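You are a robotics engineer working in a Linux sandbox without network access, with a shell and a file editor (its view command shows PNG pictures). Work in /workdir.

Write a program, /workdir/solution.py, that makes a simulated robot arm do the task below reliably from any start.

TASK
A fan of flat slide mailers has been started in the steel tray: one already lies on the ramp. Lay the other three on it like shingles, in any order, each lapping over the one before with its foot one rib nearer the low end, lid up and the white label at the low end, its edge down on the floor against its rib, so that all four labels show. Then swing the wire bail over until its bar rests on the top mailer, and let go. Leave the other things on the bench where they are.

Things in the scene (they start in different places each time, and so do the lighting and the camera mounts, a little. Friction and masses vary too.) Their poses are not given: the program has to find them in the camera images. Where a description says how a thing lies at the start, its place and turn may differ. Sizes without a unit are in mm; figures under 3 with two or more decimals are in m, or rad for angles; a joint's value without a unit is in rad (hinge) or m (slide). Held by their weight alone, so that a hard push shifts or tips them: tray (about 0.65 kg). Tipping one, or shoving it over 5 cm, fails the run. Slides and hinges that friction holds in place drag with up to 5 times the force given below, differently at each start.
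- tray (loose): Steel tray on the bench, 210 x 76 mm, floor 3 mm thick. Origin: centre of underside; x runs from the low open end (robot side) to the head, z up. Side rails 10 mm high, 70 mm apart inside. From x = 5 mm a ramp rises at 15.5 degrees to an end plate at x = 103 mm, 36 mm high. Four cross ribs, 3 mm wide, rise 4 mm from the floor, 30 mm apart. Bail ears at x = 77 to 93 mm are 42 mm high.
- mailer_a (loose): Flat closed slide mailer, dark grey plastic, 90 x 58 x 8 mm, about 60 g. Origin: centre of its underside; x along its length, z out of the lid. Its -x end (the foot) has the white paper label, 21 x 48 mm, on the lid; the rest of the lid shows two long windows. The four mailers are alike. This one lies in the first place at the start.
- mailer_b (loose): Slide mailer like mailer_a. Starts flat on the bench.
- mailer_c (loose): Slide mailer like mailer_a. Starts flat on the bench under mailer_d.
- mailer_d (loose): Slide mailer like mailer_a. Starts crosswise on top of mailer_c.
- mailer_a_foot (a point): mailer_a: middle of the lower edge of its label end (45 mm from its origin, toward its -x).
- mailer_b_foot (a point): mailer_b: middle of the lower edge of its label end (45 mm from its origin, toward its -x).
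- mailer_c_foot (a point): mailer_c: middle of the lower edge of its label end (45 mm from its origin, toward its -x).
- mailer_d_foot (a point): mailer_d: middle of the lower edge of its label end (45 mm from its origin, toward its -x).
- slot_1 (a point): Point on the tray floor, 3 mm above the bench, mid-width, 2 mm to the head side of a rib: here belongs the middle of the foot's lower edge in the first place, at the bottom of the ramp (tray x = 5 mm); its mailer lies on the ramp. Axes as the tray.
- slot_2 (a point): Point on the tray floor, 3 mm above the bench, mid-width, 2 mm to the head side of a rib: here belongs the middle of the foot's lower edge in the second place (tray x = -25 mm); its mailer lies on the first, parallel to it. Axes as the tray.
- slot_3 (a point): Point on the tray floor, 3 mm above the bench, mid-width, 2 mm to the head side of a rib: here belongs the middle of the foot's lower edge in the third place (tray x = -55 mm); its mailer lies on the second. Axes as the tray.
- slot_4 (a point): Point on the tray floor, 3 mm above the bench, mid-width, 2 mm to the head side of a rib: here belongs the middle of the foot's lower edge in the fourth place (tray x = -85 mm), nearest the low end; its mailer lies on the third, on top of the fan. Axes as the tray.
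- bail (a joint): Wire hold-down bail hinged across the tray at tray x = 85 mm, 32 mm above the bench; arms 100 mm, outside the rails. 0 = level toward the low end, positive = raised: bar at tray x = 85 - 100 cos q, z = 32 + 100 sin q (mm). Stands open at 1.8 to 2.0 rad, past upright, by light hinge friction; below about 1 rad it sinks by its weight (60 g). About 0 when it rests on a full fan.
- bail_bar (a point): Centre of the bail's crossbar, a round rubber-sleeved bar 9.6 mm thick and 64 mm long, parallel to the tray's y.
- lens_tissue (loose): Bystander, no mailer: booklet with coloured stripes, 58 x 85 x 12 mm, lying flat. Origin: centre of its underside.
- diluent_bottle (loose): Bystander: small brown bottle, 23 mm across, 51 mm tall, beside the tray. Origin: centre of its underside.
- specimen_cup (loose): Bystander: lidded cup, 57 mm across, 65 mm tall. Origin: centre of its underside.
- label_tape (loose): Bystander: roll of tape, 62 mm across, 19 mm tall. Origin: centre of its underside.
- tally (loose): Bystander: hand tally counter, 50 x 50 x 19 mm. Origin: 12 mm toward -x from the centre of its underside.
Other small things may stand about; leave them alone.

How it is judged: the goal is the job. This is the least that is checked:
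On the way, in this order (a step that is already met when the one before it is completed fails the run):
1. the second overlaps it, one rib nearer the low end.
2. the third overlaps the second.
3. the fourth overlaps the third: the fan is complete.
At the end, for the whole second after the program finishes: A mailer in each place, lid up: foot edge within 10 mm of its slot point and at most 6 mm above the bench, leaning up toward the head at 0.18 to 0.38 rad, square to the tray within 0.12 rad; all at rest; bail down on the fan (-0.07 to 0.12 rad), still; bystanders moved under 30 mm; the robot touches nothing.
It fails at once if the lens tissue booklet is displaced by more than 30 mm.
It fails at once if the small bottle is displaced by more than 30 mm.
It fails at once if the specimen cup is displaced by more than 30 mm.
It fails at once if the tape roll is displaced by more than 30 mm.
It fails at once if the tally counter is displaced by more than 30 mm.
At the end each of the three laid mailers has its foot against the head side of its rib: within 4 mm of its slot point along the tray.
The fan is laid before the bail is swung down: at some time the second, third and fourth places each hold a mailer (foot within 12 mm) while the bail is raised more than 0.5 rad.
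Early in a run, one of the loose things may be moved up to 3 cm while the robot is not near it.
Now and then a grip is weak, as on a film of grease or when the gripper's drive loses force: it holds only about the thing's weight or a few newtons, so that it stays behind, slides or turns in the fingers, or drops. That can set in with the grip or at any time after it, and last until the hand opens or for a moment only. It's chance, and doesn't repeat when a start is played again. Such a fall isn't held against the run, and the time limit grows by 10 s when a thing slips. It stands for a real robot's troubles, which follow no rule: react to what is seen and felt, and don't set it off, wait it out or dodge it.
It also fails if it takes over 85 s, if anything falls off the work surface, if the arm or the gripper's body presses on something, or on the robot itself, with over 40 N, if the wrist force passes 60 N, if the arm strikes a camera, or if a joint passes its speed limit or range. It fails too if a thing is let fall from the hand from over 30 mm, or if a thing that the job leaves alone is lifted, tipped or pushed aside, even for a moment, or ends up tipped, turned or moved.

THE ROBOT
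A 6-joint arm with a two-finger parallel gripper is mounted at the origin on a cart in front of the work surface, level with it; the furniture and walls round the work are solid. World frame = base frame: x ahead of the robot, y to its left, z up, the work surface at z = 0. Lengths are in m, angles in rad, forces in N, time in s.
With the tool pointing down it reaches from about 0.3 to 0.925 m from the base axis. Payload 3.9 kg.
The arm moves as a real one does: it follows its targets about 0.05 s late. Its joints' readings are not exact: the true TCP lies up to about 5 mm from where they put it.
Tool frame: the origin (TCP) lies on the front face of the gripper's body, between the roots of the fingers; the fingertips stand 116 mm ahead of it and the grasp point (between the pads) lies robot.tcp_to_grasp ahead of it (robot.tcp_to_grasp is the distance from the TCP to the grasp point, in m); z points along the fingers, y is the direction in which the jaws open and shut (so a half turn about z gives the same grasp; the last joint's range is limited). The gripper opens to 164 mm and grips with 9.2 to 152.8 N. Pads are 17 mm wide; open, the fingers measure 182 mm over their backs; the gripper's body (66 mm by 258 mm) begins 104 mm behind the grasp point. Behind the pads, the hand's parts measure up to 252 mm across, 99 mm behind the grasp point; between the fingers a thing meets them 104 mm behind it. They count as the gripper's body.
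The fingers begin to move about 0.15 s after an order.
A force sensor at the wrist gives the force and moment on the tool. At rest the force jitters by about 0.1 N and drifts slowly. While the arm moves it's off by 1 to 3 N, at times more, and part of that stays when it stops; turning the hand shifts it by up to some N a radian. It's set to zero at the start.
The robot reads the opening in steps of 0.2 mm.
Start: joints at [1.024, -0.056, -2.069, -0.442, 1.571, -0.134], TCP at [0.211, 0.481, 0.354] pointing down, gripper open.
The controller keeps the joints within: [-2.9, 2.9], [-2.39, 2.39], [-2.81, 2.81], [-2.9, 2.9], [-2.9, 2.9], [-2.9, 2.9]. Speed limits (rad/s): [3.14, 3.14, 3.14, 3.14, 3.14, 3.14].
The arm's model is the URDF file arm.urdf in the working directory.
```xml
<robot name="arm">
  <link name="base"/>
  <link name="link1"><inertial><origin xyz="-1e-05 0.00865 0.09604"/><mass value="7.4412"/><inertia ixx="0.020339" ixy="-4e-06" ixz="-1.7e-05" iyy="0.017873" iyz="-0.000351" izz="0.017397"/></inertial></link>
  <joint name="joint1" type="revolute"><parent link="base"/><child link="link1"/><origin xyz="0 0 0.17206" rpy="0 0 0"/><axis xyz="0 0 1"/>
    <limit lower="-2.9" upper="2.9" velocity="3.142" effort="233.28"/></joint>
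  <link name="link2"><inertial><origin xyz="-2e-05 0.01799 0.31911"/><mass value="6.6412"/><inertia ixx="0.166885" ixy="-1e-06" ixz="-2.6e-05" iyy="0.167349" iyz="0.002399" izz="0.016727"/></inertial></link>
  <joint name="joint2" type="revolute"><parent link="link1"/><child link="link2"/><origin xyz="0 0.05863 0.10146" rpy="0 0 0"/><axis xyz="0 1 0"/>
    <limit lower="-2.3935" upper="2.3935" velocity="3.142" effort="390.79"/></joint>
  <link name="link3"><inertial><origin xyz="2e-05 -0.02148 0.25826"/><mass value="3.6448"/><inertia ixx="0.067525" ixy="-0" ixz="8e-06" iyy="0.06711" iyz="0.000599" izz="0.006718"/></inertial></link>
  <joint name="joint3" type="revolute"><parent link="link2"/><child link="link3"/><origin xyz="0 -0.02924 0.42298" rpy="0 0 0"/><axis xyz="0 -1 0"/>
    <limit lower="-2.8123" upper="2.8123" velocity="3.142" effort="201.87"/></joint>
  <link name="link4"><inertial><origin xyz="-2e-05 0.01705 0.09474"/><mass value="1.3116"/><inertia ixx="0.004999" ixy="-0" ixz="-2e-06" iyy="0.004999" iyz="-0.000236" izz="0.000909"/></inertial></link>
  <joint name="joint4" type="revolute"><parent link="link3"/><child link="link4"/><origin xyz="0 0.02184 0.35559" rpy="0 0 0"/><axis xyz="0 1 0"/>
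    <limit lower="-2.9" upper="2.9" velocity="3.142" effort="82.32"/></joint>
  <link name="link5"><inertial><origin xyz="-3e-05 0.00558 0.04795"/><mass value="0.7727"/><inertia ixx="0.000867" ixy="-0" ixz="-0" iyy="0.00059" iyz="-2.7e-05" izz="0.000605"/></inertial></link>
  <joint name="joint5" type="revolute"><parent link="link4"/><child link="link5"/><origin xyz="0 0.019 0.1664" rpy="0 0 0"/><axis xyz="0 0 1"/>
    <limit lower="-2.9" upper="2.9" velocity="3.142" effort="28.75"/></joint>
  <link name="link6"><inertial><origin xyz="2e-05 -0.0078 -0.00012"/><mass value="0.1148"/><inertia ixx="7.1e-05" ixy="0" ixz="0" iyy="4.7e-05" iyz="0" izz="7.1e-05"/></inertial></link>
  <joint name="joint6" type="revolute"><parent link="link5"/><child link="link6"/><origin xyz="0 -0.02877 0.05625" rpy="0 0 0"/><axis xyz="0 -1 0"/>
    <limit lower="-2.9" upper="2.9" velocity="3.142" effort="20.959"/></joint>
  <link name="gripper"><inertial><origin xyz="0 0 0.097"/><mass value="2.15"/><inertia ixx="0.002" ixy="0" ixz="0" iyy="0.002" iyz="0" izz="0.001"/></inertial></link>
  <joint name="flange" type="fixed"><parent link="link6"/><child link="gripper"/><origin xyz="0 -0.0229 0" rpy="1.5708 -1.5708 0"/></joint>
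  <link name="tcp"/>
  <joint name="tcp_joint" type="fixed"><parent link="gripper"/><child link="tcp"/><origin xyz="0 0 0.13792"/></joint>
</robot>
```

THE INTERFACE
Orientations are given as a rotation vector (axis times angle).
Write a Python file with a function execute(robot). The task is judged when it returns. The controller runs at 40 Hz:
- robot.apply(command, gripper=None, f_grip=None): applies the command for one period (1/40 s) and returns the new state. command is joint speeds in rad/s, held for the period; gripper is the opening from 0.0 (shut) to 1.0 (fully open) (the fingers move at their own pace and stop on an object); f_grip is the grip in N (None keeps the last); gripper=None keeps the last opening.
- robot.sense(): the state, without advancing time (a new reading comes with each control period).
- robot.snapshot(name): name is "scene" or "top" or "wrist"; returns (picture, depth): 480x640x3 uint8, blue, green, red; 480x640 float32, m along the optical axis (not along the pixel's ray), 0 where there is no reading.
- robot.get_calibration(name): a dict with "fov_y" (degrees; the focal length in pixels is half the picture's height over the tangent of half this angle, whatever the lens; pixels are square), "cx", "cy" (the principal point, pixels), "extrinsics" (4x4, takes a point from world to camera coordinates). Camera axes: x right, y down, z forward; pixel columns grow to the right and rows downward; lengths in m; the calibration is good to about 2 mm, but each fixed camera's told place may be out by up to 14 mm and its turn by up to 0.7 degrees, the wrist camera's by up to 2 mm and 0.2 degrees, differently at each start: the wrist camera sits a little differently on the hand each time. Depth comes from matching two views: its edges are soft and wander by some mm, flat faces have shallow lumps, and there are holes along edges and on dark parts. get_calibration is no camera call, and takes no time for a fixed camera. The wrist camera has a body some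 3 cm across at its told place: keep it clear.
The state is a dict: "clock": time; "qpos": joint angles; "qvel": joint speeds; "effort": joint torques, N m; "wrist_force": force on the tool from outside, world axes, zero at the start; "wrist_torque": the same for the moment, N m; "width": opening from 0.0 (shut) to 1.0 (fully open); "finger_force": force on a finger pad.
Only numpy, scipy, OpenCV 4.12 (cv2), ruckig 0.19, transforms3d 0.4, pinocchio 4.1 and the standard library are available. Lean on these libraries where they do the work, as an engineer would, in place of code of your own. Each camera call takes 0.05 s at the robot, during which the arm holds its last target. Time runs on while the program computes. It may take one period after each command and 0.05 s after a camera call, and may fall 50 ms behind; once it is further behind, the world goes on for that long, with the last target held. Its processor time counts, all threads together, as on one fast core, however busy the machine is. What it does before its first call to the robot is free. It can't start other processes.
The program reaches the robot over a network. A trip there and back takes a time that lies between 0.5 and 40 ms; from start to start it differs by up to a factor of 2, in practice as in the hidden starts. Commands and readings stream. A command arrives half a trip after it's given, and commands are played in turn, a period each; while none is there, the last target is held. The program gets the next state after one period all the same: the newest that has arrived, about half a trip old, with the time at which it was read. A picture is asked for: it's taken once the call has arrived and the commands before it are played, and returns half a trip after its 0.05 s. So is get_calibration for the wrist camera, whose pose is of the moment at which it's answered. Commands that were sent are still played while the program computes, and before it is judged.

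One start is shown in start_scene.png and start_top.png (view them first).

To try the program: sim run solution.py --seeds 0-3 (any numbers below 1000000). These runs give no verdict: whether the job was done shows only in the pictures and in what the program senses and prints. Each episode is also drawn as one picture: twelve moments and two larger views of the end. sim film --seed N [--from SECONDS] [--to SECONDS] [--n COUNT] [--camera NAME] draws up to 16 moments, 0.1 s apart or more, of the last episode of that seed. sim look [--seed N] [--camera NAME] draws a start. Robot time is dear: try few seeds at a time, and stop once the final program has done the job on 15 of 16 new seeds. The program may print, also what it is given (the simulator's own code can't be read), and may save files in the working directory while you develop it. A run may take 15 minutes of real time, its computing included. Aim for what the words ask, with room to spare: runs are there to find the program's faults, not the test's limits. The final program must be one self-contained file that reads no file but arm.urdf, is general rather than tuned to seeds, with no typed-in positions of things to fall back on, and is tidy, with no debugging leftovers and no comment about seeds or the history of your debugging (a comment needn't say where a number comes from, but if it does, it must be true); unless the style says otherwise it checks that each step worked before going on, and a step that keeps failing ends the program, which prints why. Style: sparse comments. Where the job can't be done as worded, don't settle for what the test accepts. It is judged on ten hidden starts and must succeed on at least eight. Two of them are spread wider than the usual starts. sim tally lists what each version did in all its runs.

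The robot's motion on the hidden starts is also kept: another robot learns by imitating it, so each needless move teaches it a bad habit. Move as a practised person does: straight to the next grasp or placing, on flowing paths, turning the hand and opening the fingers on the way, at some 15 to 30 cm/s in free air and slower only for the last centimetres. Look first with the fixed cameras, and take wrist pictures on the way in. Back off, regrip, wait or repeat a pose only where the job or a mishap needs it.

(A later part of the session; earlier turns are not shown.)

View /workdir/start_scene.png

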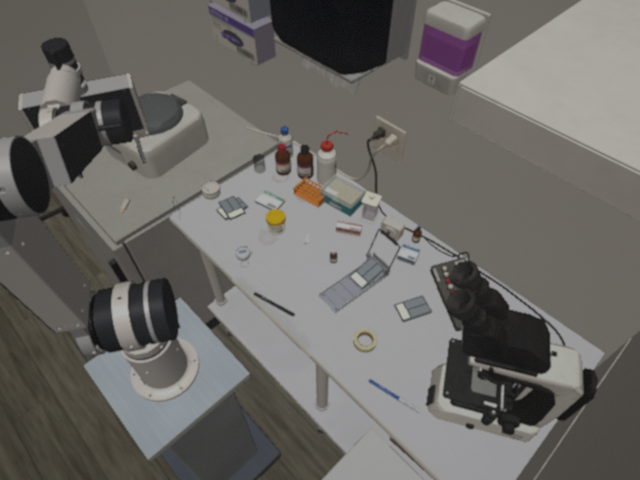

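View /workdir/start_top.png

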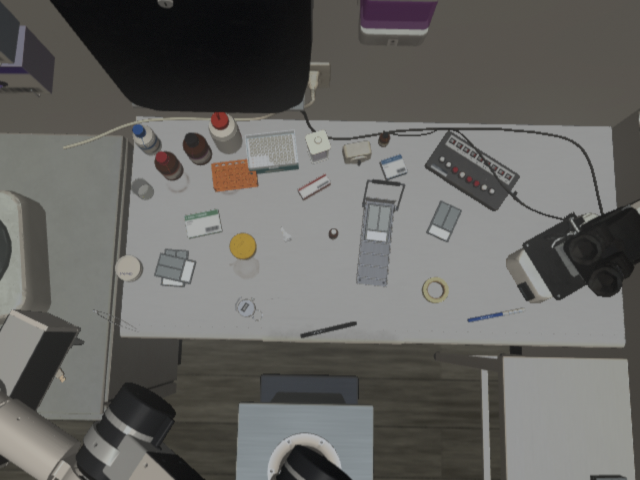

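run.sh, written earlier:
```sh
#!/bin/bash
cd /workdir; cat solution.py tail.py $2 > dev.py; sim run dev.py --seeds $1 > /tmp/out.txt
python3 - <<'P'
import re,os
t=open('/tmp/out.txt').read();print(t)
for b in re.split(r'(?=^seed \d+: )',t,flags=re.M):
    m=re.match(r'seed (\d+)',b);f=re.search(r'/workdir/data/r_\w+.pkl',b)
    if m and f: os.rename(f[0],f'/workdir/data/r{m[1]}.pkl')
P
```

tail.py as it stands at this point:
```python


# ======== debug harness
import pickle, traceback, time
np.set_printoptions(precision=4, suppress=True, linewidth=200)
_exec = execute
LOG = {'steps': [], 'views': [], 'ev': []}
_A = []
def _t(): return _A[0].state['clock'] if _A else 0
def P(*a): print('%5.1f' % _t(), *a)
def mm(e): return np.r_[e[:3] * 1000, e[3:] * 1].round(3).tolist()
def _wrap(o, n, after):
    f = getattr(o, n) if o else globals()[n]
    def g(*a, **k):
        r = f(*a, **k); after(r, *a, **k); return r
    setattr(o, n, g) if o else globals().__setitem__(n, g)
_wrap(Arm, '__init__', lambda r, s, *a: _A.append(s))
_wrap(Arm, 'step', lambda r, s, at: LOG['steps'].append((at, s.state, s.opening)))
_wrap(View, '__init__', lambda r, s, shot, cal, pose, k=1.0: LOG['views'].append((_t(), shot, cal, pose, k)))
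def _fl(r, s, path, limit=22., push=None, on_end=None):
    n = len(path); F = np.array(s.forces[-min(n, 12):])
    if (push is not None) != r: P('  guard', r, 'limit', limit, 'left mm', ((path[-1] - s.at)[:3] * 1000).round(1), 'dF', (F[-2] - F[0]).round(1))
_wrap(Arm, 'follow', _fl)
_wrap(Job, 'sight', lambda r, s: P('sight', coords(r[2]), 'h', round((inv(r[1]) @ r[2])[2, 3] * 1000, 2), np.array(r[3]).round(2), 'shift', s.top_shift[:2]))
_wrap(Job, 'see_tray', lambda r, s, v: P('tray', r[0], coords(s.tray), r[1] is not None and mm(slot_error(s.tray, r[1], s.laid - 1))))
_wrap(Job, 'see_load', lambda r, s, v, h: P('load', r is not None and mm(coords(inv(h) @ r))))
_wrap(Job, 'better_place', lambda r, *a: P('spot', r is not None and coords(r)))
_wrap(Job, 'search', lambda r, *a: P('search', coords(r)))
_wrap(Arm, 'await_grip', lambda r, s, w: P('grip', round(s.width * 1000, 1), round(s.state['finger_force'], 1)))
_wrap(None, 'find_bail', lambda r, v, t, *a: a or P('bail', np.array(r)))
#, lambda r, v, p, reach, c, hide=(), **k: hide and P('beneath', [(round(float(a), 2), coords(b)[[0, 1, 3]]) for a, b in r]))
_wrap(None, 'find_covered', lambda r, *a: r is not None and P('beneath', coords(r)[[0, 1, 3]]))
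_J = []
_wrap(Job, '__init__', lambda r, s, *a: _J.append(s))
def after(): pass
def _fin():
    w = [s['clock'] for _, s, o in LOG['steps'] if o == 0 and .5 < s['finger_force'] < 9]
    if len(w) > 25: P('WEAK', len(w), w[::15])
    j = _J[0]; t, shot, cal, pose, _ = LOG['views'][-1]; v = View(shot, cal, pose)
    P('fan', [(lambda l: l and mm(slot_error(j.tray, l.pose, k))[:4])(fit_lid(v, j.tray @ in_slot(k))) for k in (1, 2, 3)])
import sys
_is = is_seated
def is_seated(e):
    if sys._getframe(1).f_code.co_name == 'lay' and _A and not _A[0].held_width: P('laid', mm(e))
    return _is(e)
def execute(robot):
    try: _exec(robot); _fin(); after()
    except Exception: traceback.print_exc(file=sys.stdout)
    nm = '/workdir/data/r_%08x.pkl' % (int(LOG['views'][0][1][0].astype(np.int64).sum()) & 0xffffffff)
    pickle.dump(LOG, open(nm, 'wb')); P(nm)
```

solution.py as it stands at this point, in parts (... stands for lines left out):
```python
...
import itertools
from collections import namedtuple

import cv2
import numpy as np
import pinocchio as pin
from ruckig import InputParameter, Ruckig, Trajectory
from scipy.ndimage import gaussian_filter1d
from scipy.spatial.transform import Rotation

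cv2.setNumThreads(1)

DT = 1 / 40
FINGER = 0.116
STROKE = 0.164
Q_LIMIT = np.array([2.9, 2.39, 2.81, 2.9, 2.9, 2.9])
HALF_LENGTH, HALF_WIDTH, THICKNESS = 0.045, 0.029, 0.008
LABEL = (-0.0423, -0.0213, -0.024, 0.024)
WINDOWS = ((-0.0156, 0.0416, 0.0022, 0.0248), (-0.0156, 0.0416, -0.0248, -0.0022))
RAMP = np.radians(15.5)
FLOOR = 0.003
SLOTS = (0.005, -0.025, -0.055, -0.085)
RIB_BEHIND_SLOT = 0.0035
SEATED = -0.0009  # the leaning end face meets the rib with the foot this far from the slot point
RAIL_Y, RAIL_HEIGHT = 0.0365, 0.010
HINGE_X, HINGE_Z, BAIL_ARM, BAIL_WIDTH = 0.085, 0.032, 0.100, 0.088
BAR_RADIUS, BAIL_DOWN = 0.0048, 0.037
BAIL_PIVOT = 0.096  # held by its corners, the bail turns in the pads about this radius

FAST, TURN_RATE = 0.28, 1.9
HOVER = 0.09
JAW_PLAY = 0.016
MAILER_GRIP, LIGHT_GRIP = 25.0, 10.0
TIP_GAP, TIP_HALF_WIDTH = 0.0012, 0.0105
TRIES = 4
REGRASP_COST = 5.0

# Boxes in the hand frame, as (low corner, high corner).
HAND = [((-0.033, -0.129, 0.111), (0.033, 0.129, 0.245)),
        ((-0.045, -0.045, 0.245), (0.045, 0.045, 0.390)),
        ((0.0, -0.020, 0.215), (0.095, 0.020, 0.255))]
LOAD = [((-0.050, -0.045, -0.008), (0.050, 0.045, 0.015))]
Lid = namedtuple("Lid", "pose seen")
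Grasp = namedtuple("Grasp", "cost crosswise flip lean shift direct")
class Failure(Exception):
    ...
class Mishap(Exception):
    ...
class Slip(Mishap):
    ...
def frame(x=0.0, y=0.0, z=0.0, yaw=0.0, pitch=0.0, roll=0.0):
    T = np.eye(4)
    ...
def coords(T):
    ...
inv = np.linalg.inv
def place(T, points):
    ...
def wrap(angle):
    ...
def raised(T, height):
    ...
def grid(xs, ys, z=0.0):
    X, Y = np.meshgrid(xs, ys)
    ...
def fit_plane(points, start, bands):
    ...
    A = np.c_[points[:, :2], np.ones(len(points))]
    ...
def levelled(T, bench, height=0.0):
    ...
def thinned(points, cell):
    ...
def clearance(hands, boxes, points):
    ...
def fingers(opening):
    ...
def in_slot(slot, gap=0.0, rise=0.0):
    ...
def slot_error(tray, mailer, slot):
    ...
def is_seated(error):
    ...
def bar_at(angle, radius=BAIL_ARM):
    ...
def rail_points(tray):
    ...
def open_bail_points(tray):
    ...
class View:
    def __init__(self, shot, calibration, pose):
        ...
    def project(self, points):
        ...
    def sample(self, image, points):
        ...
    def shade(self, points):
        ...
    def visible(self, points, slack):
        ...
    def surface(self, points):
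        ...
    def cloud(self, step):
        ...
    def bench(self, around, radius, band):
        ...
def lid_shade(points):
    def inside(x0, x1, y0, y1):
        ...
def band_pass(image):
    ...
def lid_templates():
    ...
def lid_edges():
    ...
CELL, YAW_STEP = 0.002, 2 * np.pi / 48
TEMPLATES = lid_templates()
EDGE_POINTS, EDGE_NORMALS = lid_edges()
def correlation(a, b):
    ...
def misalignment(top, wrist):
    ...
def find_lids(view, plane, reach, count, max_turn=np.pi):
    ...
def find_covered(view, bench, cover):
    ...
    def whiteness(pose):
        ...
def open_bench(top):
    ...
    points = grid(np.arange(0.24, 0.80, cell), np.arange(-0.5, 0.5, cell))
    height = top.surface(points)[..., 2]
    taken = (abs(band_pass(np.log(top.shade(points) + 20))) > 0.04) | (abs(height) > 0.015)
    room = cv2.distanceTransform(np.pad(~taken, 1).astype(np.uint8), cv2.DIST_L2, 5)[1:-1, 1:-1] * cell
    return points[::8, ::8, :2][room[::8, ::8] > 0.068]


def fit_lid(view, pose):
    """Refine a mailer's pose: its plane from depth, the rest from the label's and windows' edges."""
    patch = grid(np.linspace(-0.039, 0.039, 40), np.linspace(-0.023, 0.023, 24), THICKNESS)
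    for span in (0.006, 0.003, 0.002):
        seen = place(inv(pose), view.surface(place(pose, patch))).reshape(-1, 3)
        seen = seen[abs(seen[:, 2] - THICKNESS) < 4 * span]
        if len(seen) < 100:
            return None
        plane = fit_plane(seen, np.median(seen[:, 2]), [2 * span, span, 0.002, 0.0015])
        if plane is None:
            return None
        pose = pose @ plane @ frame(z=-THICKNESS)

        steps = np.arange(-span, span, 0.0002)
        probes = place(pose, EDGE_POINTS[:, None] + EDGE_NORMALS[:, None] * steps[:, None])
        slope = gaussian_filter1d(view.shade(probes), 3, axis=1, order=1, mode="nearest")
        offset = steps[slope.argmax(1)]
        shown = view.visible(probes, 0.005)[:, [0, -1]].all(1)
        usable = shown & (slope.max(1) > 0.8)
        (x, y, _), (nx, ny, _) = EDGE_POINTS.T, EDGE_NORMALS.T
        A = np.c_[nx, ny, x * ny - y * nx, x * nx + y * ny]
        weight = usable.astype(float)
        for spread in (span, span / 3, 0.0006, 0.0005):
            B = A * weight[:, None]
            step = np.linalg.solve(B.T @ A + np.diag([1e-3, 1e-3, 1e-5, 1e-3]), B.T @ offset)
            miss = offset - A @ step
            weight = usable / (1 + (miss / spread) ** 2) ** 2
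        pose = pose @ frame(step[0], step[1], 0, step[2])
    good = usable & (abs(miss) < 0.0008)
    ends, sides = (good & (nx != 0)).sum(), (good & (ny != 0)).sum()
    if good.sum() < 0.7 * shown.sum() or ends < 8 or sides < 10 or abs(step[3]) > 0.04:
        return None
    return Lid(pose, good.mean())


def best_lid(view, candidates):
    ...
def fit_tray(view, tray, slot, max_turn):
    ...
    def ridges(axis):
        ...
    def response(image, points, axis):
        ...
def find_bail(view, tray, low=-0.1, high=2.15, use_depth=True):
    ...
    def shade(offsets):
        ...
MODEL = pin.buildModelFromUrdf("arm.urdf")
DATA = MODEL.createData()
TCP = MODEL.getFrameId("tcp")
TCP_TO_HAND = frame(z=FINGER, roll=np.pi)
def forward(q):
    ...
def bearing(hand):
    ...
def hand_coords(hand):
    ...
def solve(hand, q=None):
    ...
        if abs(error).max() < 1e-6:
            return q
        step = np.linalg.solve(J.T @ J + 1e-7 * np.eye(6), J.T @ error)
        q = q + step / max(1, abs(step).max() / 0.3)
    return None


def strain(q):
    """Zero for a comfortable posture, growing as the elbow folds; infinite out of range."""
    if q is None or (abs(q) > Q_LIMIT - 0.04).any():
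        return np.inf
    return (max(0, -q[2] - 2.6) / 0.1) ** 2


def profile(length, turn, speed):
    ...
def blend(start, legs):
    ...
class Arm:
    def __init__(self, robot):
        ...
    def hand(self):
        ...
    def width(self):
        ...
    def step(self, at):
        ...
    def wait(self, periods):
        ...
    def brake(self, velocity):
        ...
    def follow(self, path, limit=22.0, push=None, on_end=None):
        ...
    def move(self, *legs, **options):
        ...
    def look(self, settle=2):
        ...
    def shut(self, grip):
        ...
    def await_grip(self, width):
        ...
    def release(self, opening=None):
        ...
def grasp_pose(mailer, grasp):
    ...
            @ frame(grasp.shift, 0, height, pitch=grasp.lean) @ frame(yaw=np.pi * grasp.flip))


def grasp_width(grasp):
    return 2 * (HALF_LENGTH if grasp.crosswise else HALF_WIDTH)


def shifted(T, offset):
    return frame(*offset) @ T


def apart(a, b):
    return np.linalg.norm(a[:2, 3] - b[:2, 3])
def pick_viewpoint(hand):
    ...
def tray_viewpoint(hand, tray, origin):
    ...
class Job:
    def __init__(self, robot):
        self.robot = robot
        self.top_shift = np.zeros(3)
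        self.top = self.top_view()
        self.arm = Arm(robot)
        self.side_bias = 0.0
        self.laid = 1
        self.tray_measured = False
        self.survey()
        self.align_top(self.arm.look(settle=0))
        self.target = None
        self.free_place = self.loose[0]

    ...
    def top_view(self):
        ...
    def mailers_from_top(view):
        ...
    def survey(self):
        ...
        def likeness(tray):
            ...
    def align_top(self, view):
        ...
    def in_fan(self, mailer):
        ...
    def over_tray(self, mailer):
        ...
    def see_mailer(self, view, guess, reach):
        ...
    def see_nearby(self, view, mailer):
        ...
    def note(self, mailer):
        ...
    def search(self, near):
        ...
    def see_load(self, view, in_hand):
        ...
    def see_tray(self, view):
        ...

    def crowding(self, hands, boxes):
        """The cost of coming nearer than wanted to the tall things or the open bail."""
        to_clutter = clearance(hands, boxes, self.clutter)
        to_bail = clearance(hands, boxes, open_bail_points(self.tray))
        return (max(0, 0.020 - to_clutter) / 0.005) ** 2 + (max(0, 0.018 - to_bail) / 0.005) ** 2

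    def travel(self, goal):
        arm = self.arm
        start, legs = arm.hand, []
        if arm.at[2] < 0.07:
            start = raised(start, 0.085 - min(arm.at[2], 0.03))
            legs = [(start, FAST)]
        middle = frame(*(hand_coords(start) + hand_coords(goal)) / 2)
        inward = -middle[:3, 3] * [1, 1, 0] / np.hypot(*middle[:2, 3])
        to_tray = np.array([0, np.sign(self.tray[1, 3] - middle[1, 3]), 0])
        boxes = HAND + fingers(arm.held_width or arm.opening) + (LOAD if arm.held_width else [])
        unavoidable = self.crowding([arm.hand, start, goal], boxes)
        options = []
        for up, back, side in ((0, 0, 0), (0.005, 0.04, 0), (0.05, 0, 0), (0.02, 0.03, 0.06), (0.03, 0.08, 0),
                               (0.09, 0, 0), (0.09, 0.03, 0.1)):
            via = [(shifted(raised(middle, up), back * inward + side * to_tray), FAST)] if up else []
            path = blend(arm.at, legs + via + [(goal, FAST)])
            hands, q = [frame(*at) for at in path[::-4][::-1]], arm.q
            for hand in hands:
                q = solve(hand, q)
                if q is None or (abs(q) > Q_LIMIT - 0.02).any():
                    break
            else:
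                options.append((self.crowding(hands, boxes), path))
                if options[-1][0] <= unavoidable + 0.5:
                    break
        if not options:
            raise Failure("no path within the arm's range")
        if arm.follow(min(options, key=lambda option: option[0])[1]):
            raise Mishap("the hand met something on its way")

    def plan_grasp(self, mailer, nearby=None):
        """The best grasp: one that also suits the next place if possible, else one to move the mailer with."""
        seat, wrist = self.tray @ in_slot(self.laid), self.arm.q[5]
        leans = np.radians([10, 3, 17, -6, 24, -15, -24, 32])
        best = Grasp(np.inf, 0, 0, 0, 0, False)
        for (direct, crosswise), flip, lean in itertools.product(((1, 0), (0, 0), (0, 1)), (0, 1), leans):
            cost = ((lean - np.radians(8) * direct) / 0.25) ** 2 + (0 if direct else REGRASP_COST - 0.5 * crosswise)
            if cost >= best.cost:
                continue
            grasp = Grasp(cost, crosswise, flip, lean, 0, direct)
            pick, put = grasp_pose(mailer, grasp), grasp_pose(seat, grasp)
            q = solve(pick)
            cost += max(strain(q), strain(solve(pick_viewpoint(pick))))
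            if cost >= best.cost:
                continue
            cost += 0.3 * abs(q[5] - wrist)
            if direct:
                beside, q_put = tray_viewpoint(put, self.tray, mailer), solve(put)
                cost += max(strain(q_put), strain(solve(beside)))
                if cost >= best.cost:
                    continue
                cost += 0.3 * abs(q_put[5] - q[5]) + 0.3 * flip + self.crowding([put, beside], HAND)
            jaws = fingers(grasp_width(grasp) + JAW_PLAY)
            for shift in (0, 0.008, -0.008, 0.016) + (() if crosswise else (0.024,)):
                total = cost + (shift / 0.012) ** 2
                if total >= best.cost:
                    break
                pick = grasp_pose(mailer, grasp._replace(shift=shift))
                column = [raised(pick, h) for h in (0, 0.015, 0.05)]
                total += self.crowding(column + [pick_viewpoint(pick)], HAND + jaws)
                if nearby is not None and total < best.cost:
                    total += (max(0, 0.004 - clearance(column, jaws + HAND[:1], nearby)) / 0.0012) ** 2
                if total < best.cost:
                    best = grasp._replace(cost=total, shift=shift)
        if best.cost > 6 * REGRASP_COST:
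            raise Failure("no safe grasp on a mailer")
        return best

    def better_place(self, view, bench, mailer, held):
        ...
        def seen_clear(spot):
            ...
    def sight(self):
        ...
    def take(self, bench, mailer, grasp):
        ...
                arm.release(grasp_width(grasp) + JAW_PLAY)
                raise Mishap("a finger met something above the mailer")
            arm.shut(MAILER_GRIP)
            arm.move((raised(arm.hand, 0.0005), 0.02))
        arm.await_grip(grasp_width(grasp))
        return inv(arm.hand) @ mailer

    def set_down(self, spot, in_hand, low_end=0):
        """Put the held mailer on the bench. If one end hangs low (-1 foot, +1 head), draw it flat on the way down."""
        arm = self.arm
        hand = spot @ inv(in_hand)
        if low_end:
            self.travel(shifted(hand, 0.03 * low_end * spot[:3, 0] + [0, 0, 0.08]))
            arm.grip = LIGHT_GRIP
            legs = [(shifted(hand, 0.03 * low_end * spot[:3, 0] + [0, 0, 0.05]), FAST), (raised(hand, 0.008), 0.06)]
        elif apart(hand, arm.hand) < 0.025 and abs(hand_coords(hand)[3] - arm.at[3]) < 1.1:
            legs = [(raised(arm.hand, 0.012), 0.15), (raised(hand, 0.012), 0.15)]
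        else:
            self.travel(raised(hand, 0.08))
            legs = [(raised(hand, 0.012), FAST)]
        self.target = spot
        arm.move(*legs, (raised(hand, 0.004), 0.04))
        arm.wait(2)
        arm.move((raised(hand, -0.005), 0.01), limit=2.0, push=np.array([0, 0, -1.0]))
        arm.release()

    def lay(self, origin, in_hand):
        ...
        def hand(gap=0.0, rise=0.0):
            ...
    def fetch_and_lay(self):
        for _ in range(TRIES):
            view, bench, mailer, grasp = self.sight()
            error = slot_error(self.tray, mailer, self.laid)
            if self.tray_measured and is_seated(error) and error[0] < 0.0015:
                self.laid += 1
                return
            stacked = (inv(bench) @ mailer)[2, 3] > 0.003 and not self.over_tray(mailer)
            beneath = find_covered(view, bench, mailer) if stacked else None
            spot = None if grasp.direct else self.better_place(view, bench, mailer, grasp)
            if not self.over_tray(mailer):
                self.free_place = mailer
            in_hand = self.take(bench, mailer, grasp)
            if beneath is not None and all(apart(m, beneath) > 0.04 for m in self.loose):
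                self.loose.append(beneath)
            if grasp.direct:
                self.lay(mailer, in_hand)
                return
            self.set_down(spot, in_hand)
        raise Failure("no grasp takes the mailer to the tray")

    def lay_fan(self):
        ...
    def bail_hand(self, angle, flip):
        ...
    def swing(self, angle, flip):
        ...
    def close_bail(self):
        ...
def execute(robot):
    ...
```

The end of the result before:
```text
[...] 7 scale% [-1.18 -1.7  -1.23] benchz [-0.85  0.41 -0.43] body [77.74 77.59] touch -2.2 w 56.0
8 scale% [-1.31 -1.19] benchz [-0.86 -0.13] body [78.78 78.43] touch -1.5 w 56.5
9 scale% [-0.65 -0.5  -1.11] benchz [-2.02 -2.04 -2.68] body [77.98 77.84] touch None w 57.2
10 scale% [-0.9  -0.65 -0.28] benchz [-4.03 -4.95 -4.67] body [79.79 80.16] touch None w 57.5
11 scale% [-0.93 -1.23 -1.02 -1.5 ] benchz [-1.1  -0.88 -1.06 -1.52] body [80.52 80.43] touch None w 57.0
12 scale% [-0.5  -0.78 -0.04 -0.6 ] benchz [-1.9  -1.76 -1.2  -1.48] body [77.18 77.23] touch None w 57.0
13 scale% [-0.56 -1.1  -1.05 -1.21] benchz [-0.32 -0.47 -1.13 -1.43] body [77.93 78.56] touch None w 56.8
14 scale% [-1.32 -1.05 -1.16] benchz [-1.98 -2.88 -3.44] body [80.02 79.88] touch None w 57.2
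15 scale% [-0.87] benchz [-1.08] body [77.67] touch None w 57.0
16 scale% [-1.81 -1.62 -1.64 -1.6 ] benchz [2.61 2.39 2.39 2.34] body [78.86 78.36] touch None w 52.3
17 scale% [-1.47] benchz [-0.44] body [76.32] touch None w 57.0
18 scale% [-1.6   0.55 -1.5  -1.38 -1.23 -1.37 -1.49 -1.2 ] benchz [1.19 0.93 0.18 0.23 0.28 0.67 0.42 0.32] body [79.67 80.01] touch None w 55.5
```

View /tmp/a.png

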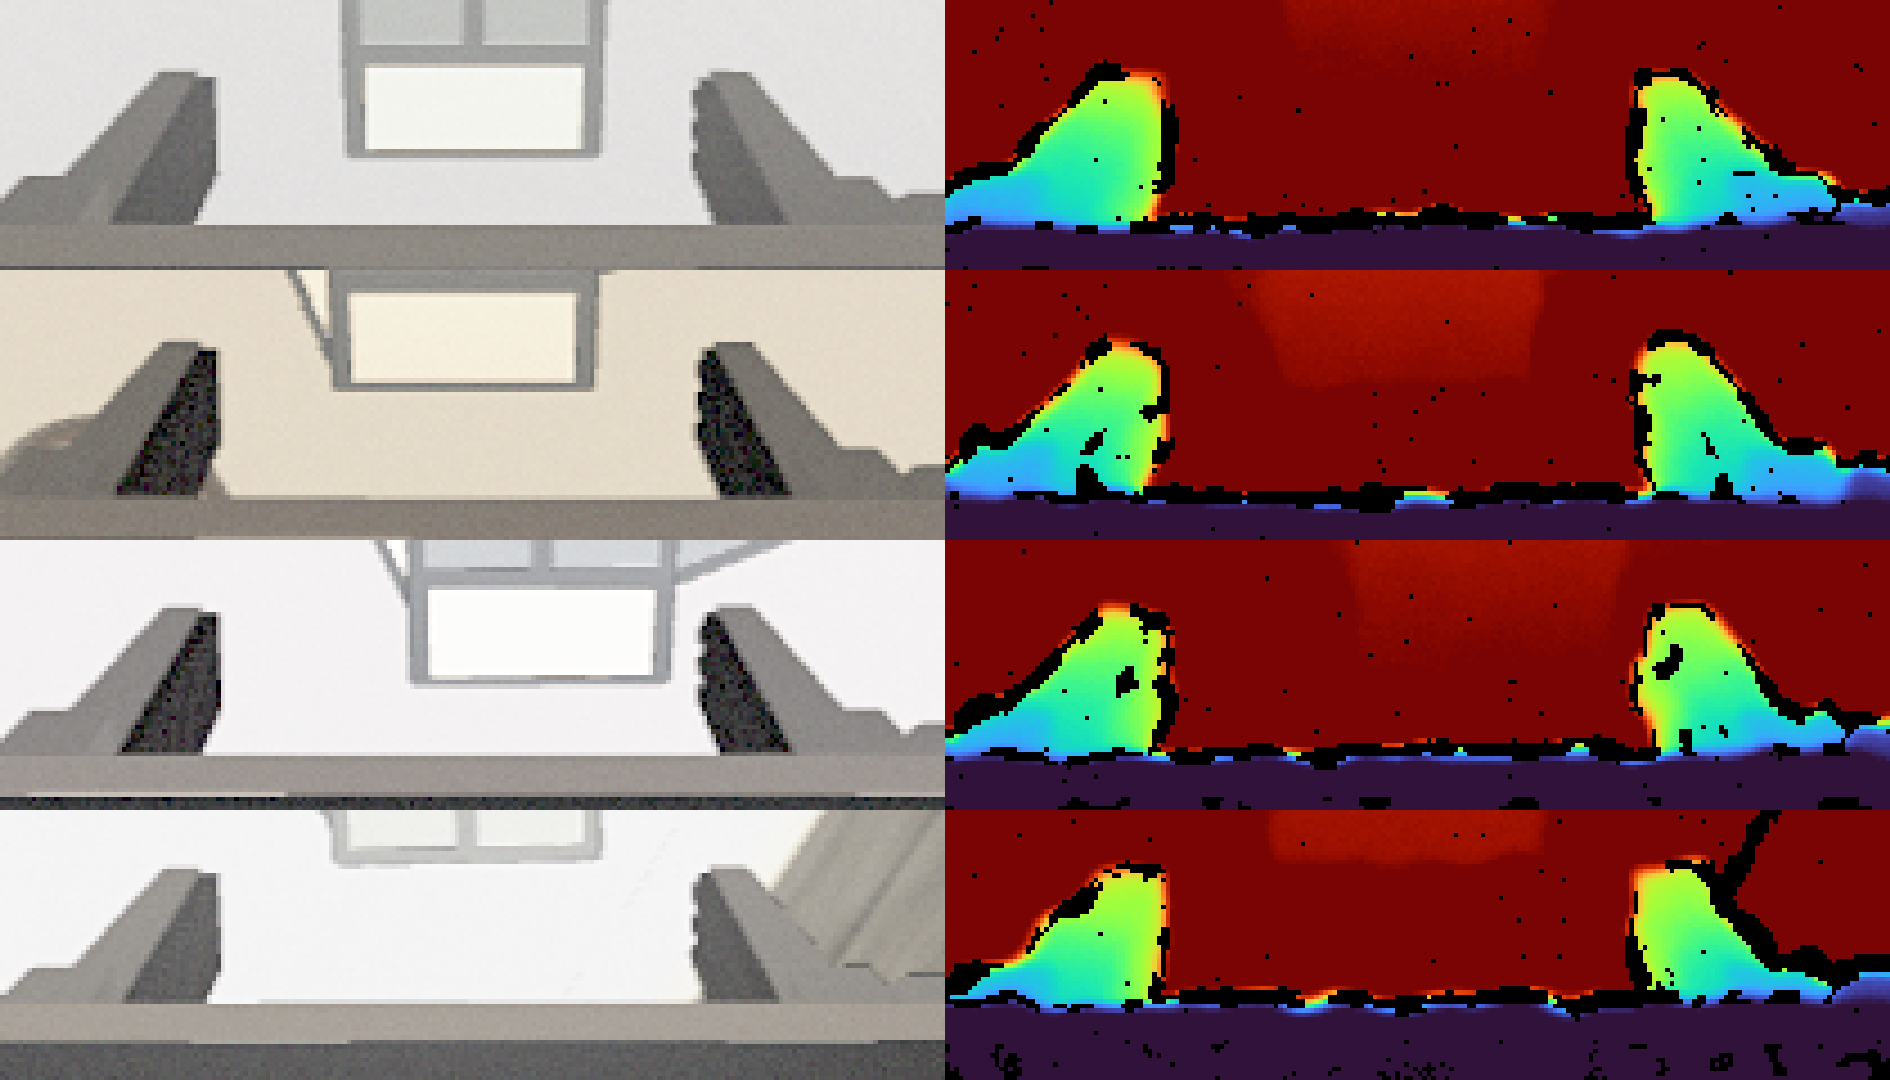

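```bash
cd /workdir; python3 - <<'E'
s=open('solution.py').read()
def R(a,b):
    global s
    assert a in s,a
    s=s.replace(a,b)
def B(a,b,c):
    global s
    i=s.index(a);j=s.index(b,i);s=s[:i]+c+s[j:]
R("TIP_GAP, TIP_HALF_WIDTH = 0.0012,","TIP_GAP, TIP_HALF_WIDTH = 0.0009,")
R("from scipy.spatial.transform import Rotation\n","from scipy.spatial import cKDTree\n")
R("        self.side_bias = 0.0\n","        self.side_bias, self.height_bias = 0.0, None\n")
R("        self.target = None\n        self.free_place","        self.hazards = cKDTree(off_bench(self.top))\n        self.target = None\n        self.free_place")
R('''def fit_lid(''','''def off_bench(top):
    """(x, y) of places over which nothing should be carried: tall things, and beyond the bench's edge."""
    points = grid(np.arange(0.2, 0.8, 0.01), np.arange(-0.6, 0.6, 0.01))
    height = top.surface(points)[..., 2]
    return points[(height > 0.035) | (height < -0.05), :2]


def fit_lid(''')
B("    def travel(","    def plan_grasp",'''    def travel(self, goal):
        """Lift clear, then go to the goal: straight if that is free, else in the shortest arc that is."""
        arm = self.arm
        start, lift = arm.hand, []
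        if arm.at[2] < 0.07:
            start = raised(start, 0.085 - min(arm.at[2], 0.03))
            lift = [(start, FAST)]
        middle = frame(*(hand_coords(start) + hand_coords(goal)) / 2)
        boxes = HAND + fingers(arm.held_width or arm.opening) + (LOAD if arm.held_width else [])
        unavoidable = self.crowding([arm.hand, start, goal], boxes)
        way = goal[:2, 3] - start[:2, 3]
        aside = np.array([-way[1], way[0], 0]) / max(np.hypot(*way), 0.1)
        best_cost, best_path = np.inf, None
        for bend, up in sorted(itertools.product((0, 0.04, -0.04, 0.08, -0.08, 0.12, -0.12), (0, 0.05, 0.1)),
                               key=lambda arc: np.hypot(*arc)):
            cost = unavoidable + 15 * np.hypot(bend, up)
            if cost >= best_cost:
                break
            via = [(shifted(middle, bend * aside + [0, 0, up]), FAST)] if bend or up else []
            path = blend(arm.at, lift + via + [(goal, FAST)])
            samples = path[::-4][::-1]
            if arm.held_width:
                room = self.hazards.query(samples[:, :2])[0]
                cost += 20 * np.maximum(0, min(0.06, room[0], room[-1]) - room).sum()
            if cost >= best_cost:
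                continue
            hands = [frame(*at) for at in samples]
            cost += max(0, self.crowding(hands, boxes) - unavoidable)
            if cost < best_cost and in_range(hands, arm.q):
                best_cost, best_path = cost, path
        if best_path is None:
            raise Failure("no path within the arm's range")
        if arm.follow(best_path):
            raise Mishap("the hand met something on its way")

''')
R('''def strain(''','''def in_range(hands, q):
    for hand in hands:
        q = solve(hand, q)
        if q is None or (abs(q) > Q_LIMIT - 0.02).any():
            return False
    return True


def strain(''')
R('''            if cost >= best.cost:
                continue
            cost += 0.3 * abs(q[5] - wrist)
''','''            if cost >= best.cost or (nearby is None and abs(q[5]) > 2.8):
                continue
            cost += 0.3 * abs(q[5] - wrist)
''')
B("    def take(","    def set_down(",'''    def take(self, bench, mailer, grasp, beneath):
        """Grip the mailer. Returns its pose in the hand."""
        arm = self.arm
        hand = grasp_pose(mailer, grasp) @ frame(y=-self.side_bias)
        # A mailer that lies askew or in the tray is gripped higher, to clear the bench and the rails.
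        reach = arm.opening / 2 + 0.01
        tips = place(inv(bench) @ hand, grid([-TIP_HALF_WIDTH, TIP_HALF_WIDTH], [-reach, reach]))
        rails = place(inv(hand), rail_points(self.tray))
        rails = rails[(abs(rails[:, :2]) < [TIP_HALF_WIDTH, reach]).all(1), 2]
        hand = raised(hand, np.clip(TIP_GAP - min([tips[..., 2].min(), *-rails]), 0, 0.003))
        flat = mailer[:3, 2] @ bench[:3, 2] > np.cos(0.04) and not self.over_tray(mailer)
        supported = tips[..., 2].min() < 0.003 or lands_on(hand, arm.opening, beneath)

        if self.height_bias is None and flat and supported:
            blocked = self.feel_down(hand)
        else:
            hand = raised(hand, -0.001 if self.height_bias is None else self.height_bias)
            last = 0.035 if flat and self.height_bias is not None else 0.01
            blocked = arm.move((raised(hand, 0.055), FAST), (raised(hand, 0.009), 0.18), (hand, last),
                               limit=8.0, on_end=lambda: arm.shut(MAILER_GRIP))
        if blocked:
            too_high = arm.at[2] - hand[2, 3] > 0.003
            arm.move((raised(arm.hand, 0.0005), 0.02))
            if too_high:
                arm.release(grasp_width(grasp) + JAW_PLAY)
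                raise Mishap("a finger met something above the mailer")
        arm.shut(MAILER_GRIP)
        try:
            arm.await_grip(grasp_width(grasp))
        except Mishap:
            self.height_bias = None
            raise
        return inv(arm.hand) @ mailer

    def feel_down(self, hand):
        """Lower the fingertips until they touch what the mailer lies on, and learn the depth's error from that."""
        arm = self.arm
        if arm.move((raised(hand, 0.055), FAST), (raised(hand, 0.009), 0.18), (raised(hand, 0.002), 0.035), limit=8.0):
            return True
        arm.wait(1)
        if arm.move((raised(hand, -0.0065), 0.007), limit=2.5, push=np.array([0, 0, -1.0])):
            self.height_bias = forward(arm.state["qpos"])[2, 3] - hand[2, 3] + TIP_GAP
        arm.shut(MAILER_GRIP)
        arm.move((raised(hand, self.height_bias or -0.002), 0.02))
        return False

''')
R('''def shifted(T''','''def lands_on(hand, opening, mailer):
    """Whether the lower edge of an open finger would come down on the mailer's lid."""
    if mailer is None:
        return False
    edge = -TIP_HALF_WIDTH * np.sign(hand[2, 0])
    tips = place(inv(mailer) @ hand, grid([edge], np.array([-1, 1]) * (opening / 2 + 0.002)))
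    return (abs(tips[..., :2]) < [HALF_LENGTH - 0.002, HALF_WIDTH - 0.002]).all(-1).any()


def shifted(T''')
R("self.take(bench, mailer, grasp)","self.take(bench, mailer, grasp, beneath)")
open('solution.py','w').write(s)
t=open('tail.py').read()
t=t.replace("import sys\n","_wrap(Job, 'feel_down', lambda r, s, h: P('felt', r, s.height_bias and round(s.height_bias*1000,2)))\nimport sys\n")
open('tail.py','w').write(t)
E
./run.sh 15-18 inject.py
```

```text
seed 15: ran (47.92 s, 1.66 s of it while the program computed)
  peaks (forces smoothed over 0.04 s; joint_speed as a share of its limit): {'wrist_N': 6.07, 'joint_speed': 0.49}
  printed:
      1.9 sight [ 0.3919  0.3485  0.0072 -0.6085  0.0031 -0.006 ] h 8.38 [0.4  0.   0.   0.17 0.   1.  ] shift [-0.002 -0.002]
      1.9 beneath [ 0.3907  0.3469 -1.9175]
      4.5 felt False -1.99
      4.6 grip 57.5 25.0
      5.7 INJECT 1 [0.4766 0.2407 0.088 ]
    place 2: the grip slipped
      6.9 search [ 0.5586  0.2663 -0.002   0.1275  0.0154 -0.0106]
      7.8 sight [ 0.5592  0.2659 -0.0009  0.1276  0.0081 -0.002 ] h 0.16 [0.24 0.   0.   0.05 0.   1.  ] shift [-0.004 -0.002]
      9.5 grip 57.5 25.0
     11.6 tray True [ 0.5451 -0.1798 -0.0021 -0.2793  0.0107 -0.0017] [-1.032, 0.5, 0.039, 0.0, 0.003, -0.003]
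     11.6 load [-0.174, 2.071, 0.184, -0.0, 0.0, 0.0]
     13.6   guard False limit 1.3 left mm [0. 0. 0.] dF [0.9 0.7 0. ]
     14.2 laid [-2.665, 0.089, 0.288, 0.001, 0.002, -0.001]
     17.4 search [ 0.5184  0.1829 -0.0012 -0.5664  0.0069 -0.0035]
     18.3 sight [ 0.5204  0.1836 -0.0006 -0.565   0.0067 -0.0043] h 0.11 [0.42 0.   0.   0.05 0.   1.  ] shift [-0.004 -0.002]
     19.8 grip 57.5 25.0
     21.7 tray True [ 0.5431 -0.1794 -0.0023 -0.2823  0.0114 -0.0014] [-0.363, 0.22, 0.083, 0.003, 0.003, 0.004]
     21.7 load [0.527, 0.37, -0.206, 0.0, -0.0, -0.0]
     22.1 INJECT 2 [ 0.5246 -0.1379  0.0729]
    place 3: the grip slipped
     23.5 sight [ 0.5276 -0.1806  0.0153 -0.2821 -0.2116 -0.0039] h 17.03 [0.02 0.   0.   0.17 0.   1.  ] shift [-0.004 -0.002]
     25.6 grip 57.5 25.0
     26.7 tray True [ 0.5425 -0.1763 -0.0019 -0.2853  0.0112  0.0019] [-0.19, -2.973, -0.111, 0.009, -0.0, -0.004]
     26.7 load [0.419, -0.608, 0.135, -0.003, 0.0, 0.0]
     29.1 laid [0.819, -0.051, 0.316, 0.005, 0.001, -0.003]
     31.9 sight [ 0.3916  0.3443 -0.0014 -1.9912 -0.0071  0.0002] h 0.31 [0.85 0.   0.   0.17 0.   1.  ] shift [-0.004 -0.002]
     33.4 grip 57.5 25.0
     35.9 tray True [ 0.5424 -0.18   -0.0021 -0.2857  0.0107 -0.0001] [0.066, 3.509, 0.257, 0.004, 0.005, 0.004]
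     35.9 load [-0.546, 0.745, -0.377, 0.001, -0.0, -0.0]
     38.5 laid [-0.548, -0.363, 0.325, 0.0, 0.004, 0.001]
     40.0 bail [0.8619 1.886 ]
     40.9 grip 87.6 10.0
     41.1 INJECT 3 [ 0.64   -0.2113  0.1174]
    bail: the grip slipped
     42.6 bail [0.7301 1.544 ]
     43.7 grip 87.6 10.0
     46.4 bail [0.9771 0.02  ]
    done: the fan is laid and the bail is down
     46.4 fan [None, None, [-0.604, -1.194, 0.213, -0.009]]
     46.4 /workdir/data/r_05e0908b.pkl
seed 16: ran (42.78 s, 1.44 s of it while the program computed)
  peaks (forces smoothed over 0.04 s; joint_speed as a share of its limit): {'wrist_N': 9.23, 'joint_speed': 0.67}
  printed:
      2.0 sight [0.4726 0.2964 0.0026 0.9992 0.0085 0.0008] h 0.04 [0.12 0.   0.   0.17 0.   1.  ] shift [ 0.014 -0.004]
      5.1 felt False -4.86
      5.2 grip 57.5 25.0
      6.0 INJECT 1 [0.4918 0.2573 0.0991]
    place 2: the grip slipped
      7.1 search [0.521  0.1885 0.0021 0.5018 0.0086 0.0021]
      7.8 sight [ 0.522   0.1887  0.002   0.5014  0.0076 -0.0012] h 0.05 [0.15 0.   0.   0.05 0.   1.  ] shift [ 0.016 -0.004]
      9.5 grip 57.5 25.0
     11.1 tray True [ 0.556  -0.1081  0.0011 -0.1717  0.0081 -0.0043] [-0.254, 1.375, -0.23, 0.029, -0.001, 0.003]
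     11.1 load [0.738, 0.773, -0.893, 0.0, 0.0, -0.0]
     13.6 laid [-0.206, -0.212, -0.798, 0.002, 0.005, 0.006]
     15.4 sight [ 0.609  -0.2828  0.0097  1.3948 -0.0008  0.0102] h 8.09 [0.53 0.   0.   0.17 0.   1.  ] shift [ 0.016 -0.004]
     15.4 beneath [ 0.605  -0.2821  0.2167]
     16.9 grip 57.5 25.0
     18.6 tray True [ 0.5548 -0.1092  0.0009 -0.1687  0.0092 -0.0008] [-0.616, 1.251, 0.008, 0.0, 0.005, 0.003]
     18.6 load [0.274, -0.374, -0.599, 0.001, 0.0, 0.0]
     18.9 INJECT 2 [ 0.5007 -0.1642  0.0861]
    place 3: the grip slipped
     20.3 sight [ 0.5297 -0.1211  0.0184 -0.1241 -0.1549 -0.0071] h 16.83 [0.05 0.   0.   0.17 0.   1.  ] shift [ 0.016 -0.004]
     22.4 grip 57.5 25.0
     23.4 tray True [ 0.5549 -0.1082  0.001  -0.1657  0.0094  0.0004] [-0.85, 0.365, -0.137, 0.001, 0.004, -0.003]
     23.4 load [0.341, -0.033, -0.768, -0.001, 0.0, 0.0]
     26.0 laid [0.537, -0.056, -0.503, -0.0, 0.003, 0.003]
     27.5 sight [ 0.6045 -0.2812  0.0019  0.1447  0.0099  0.0028] h 0.04 [0.29 0.   0.   0.05 0.   1.  ] shift [ 0.016 -0.004]
     29.1 grip 57.5 25.0
     30.5 tray True [ 0.5544 -0.1086  0.0001 -0.1653  0.0094 -0.0008] [-0.284, 0.162, -0.136, -0.0, -0.0, 0.0]
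     30.5 load [0.598, 0.463, -0.813, 0.001, -0.0, -0.0]
     33.0 laid [0.377, -0.321, -0.64, -0.002, 0.001, 0.006]
     34.5 bail [0.6323 1.91  ]
     35.5 grip 87.4 10.0
     35.6 INJECT 3 [ 0.6638 -0.1276  0.1178]
    bail: the grip slipped
     37.2 bail [0.67 1.64]
     38.4 grip 87.4 10.0
     41.3 bail [0.9381 0.044 ]
    done: the fan is laid and the bail is down
     41.3 fan [None, None, [0.435, -0.486, 1.216, -0.022]]
     41.3 /workdir/data/r_06257b7d.pkl
seed 17: ran (11.2 s, 0.68 s of it while the program computed)
  peaks (forces smoothed over 0.04 s; joint_speed as a share of its limit): {'wrist_N': 8.0, 'joint_speed': 0.34}
  printed:
      1.6 sight [ 0.3553  0.3161 -0.0004  1.8002  0.0048  0.0048] h 0.19 [0.29 0.   0.   0.17 0.   1.  ] shift [ 0.004 -0.012]
      3.9 felt False -2.12
      4.1 grip 57.5 25.0
      5.1 INJECT 1 [0.3709 0.1776 0.1193]
    place 2: the grip slipped
    stopped: no mailer is to be seen lid up on the bench
      9.6 fan [None, None, None]
      9.6 /workdir/data/r_0545fb6f.pkl
seed 18: ran (49.38 s, 1.78 s of it while the program computed)
  peaks (forces smoothed over 0.04 s; joint_speed as a share of its limit): {'wrist_N': 24.64, 'joint_speed': 0.6}
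  printed:
      2.1 sight [ 0.4907  0.3142  0.0092 -0.5411  0.0011 -0.0063] h 8.05 [0.34 0.   0.   0.17 0.   1.  ] shift [-0.004 -0.01 ]
      2.1 beneath [ 0.4907  0.3142 -1.7192]
      5.0 felt False -3.9
      5.1 grip 57.5 25.0
      6.5 INJECT 1 [0.4408 0.1184 0.1354]
    place 2: the grip slipped
      7.6 search [ 0.4514  0.0604  0.001  -0.5096  0.0084 -0.0102]
      8.4 sight [ 0.4524  0.0606  0.0014 -0.5124  0.0042 -0.0049] h -0.04 [0.2  0.   0.   0.17 0.   1.  ] shift [-0.004 -0.008]
     10.1 grip 57.5 25.0
     11.5 tray True [ 0.5426 -0.1705  0.0004 -0.2621  0.0069 -0.0019] [-0.535, 0.5, 0.034, 0.0, 0.003, -0.001]
     11.5 load [-0.422, -0.204, -0.936, -0.001, 0.0, 0.0]
     13.5   guard False limit 1.3 left mm [0. 0. 0.] dF [1.  0.3 0.6]
     14.3 laid [-1.705, 0.171, -0.586, 0.001, 0.001, 0.004]
     18.4 sight [ 0.4575 -0.2324  0.001   2.7892 -0.0083  0.0011] h 0.15 [4.55 1.   0.   0.05 0.   0.  ] shift [-0.004 -0.008]
     18.4 spot [ 0.4575 -0.2674  0.0008 -2.9939 -0.0078 -0.003 ]
     20.0 grip 89.6 25.0
     24.5 sight [ 0.4587 -0.2682  0.0004 -2.9954 -0.0079 -0.0045] h 0.14 [0.75 0.   0.   0.17 0.   1.  ] shift [-0.004 -0.008]
     26.0 grip 57.5 25.0
     28.3 tray True [ 0.5408 -0.1695  0.0001 -0.2621  0.0089  0.001 ] [-0.709, 0.095, -0.407, 0.001, -0.004, -0.002]
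     28.3 load [-0.578, 0.454, -0.722, 0.0, 0.0, 0.0]
     29.2 INJECT 2 [ 0.532  -0.1674  0.0363]
     29.6   guard True limit 7.0 left mm [ 0.   0.  -2.6] dF [-4.2  3.3 13.4]
    place 3: the grip slipped
     29.9   guard True limit 22.0 left mm [-28.8   7.9  86.8] dF [  3.1  -2.4 -16.4]
    place 3: the hand met something on its way
     30.8 sight [ 0.5302 -0.1637  0.015  -0.2533 -0.2628 -0.0017] h 14.78 [0.02 0.   0.   0.17 0.   1.  ] shift [-0.004 -0.008]
     33.1 sight [ 0.4908  0.3127  0.0007 -1.773  -0.0076 -0.003 ] h 0.04 [0.74 0.   0.   0.17 0.   1.  ] shift [-0.004 -0.008]
     34.6 grip 57.5 25.0
     37.0 tray True [ 0.5416 -0.1702 -0.     -0.2617  0.0082 -0.0014] [0.376, 3.122, -0.096, 0.009, 0.0, -0.002]
     37.0 load [-0.239, -0.611, -0.543, -0.002, 0.0, 0.0]
     39.5 laid [0.431, 0.46, -0.851, 0.001, -0.003, 0.005]
     41.0 bail [1.3893 1.988 ]
     42.0 grip 87.6 10.0
     42.5 INJECT 3 [ 0.61   -0.1879  0.1202]
    bail: the grip slipped
     44.2 bail [1.3212 1.214 ]
     45.3 grip 87.4 10.0
     47.9 bail [1.5213 0.044 ]
    done: the fan is laid and the bail is down
     47.9 fan [None, None, [-0.367, 0.367, -0.32, 0.002]]
     47.9 /workdir/data/r_059a01ca.pkl
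seed 15 drawn, picture: /workdir/pics/film_39_15.png
seed 16 drawn, picture: /workdir/pics/film_39_16.png
seed 17 drawn, picture: /workdir/pics/film_39_17.png
seed 18 drawn, picture: /workdir/pics/film_39_18.png
4 run
```

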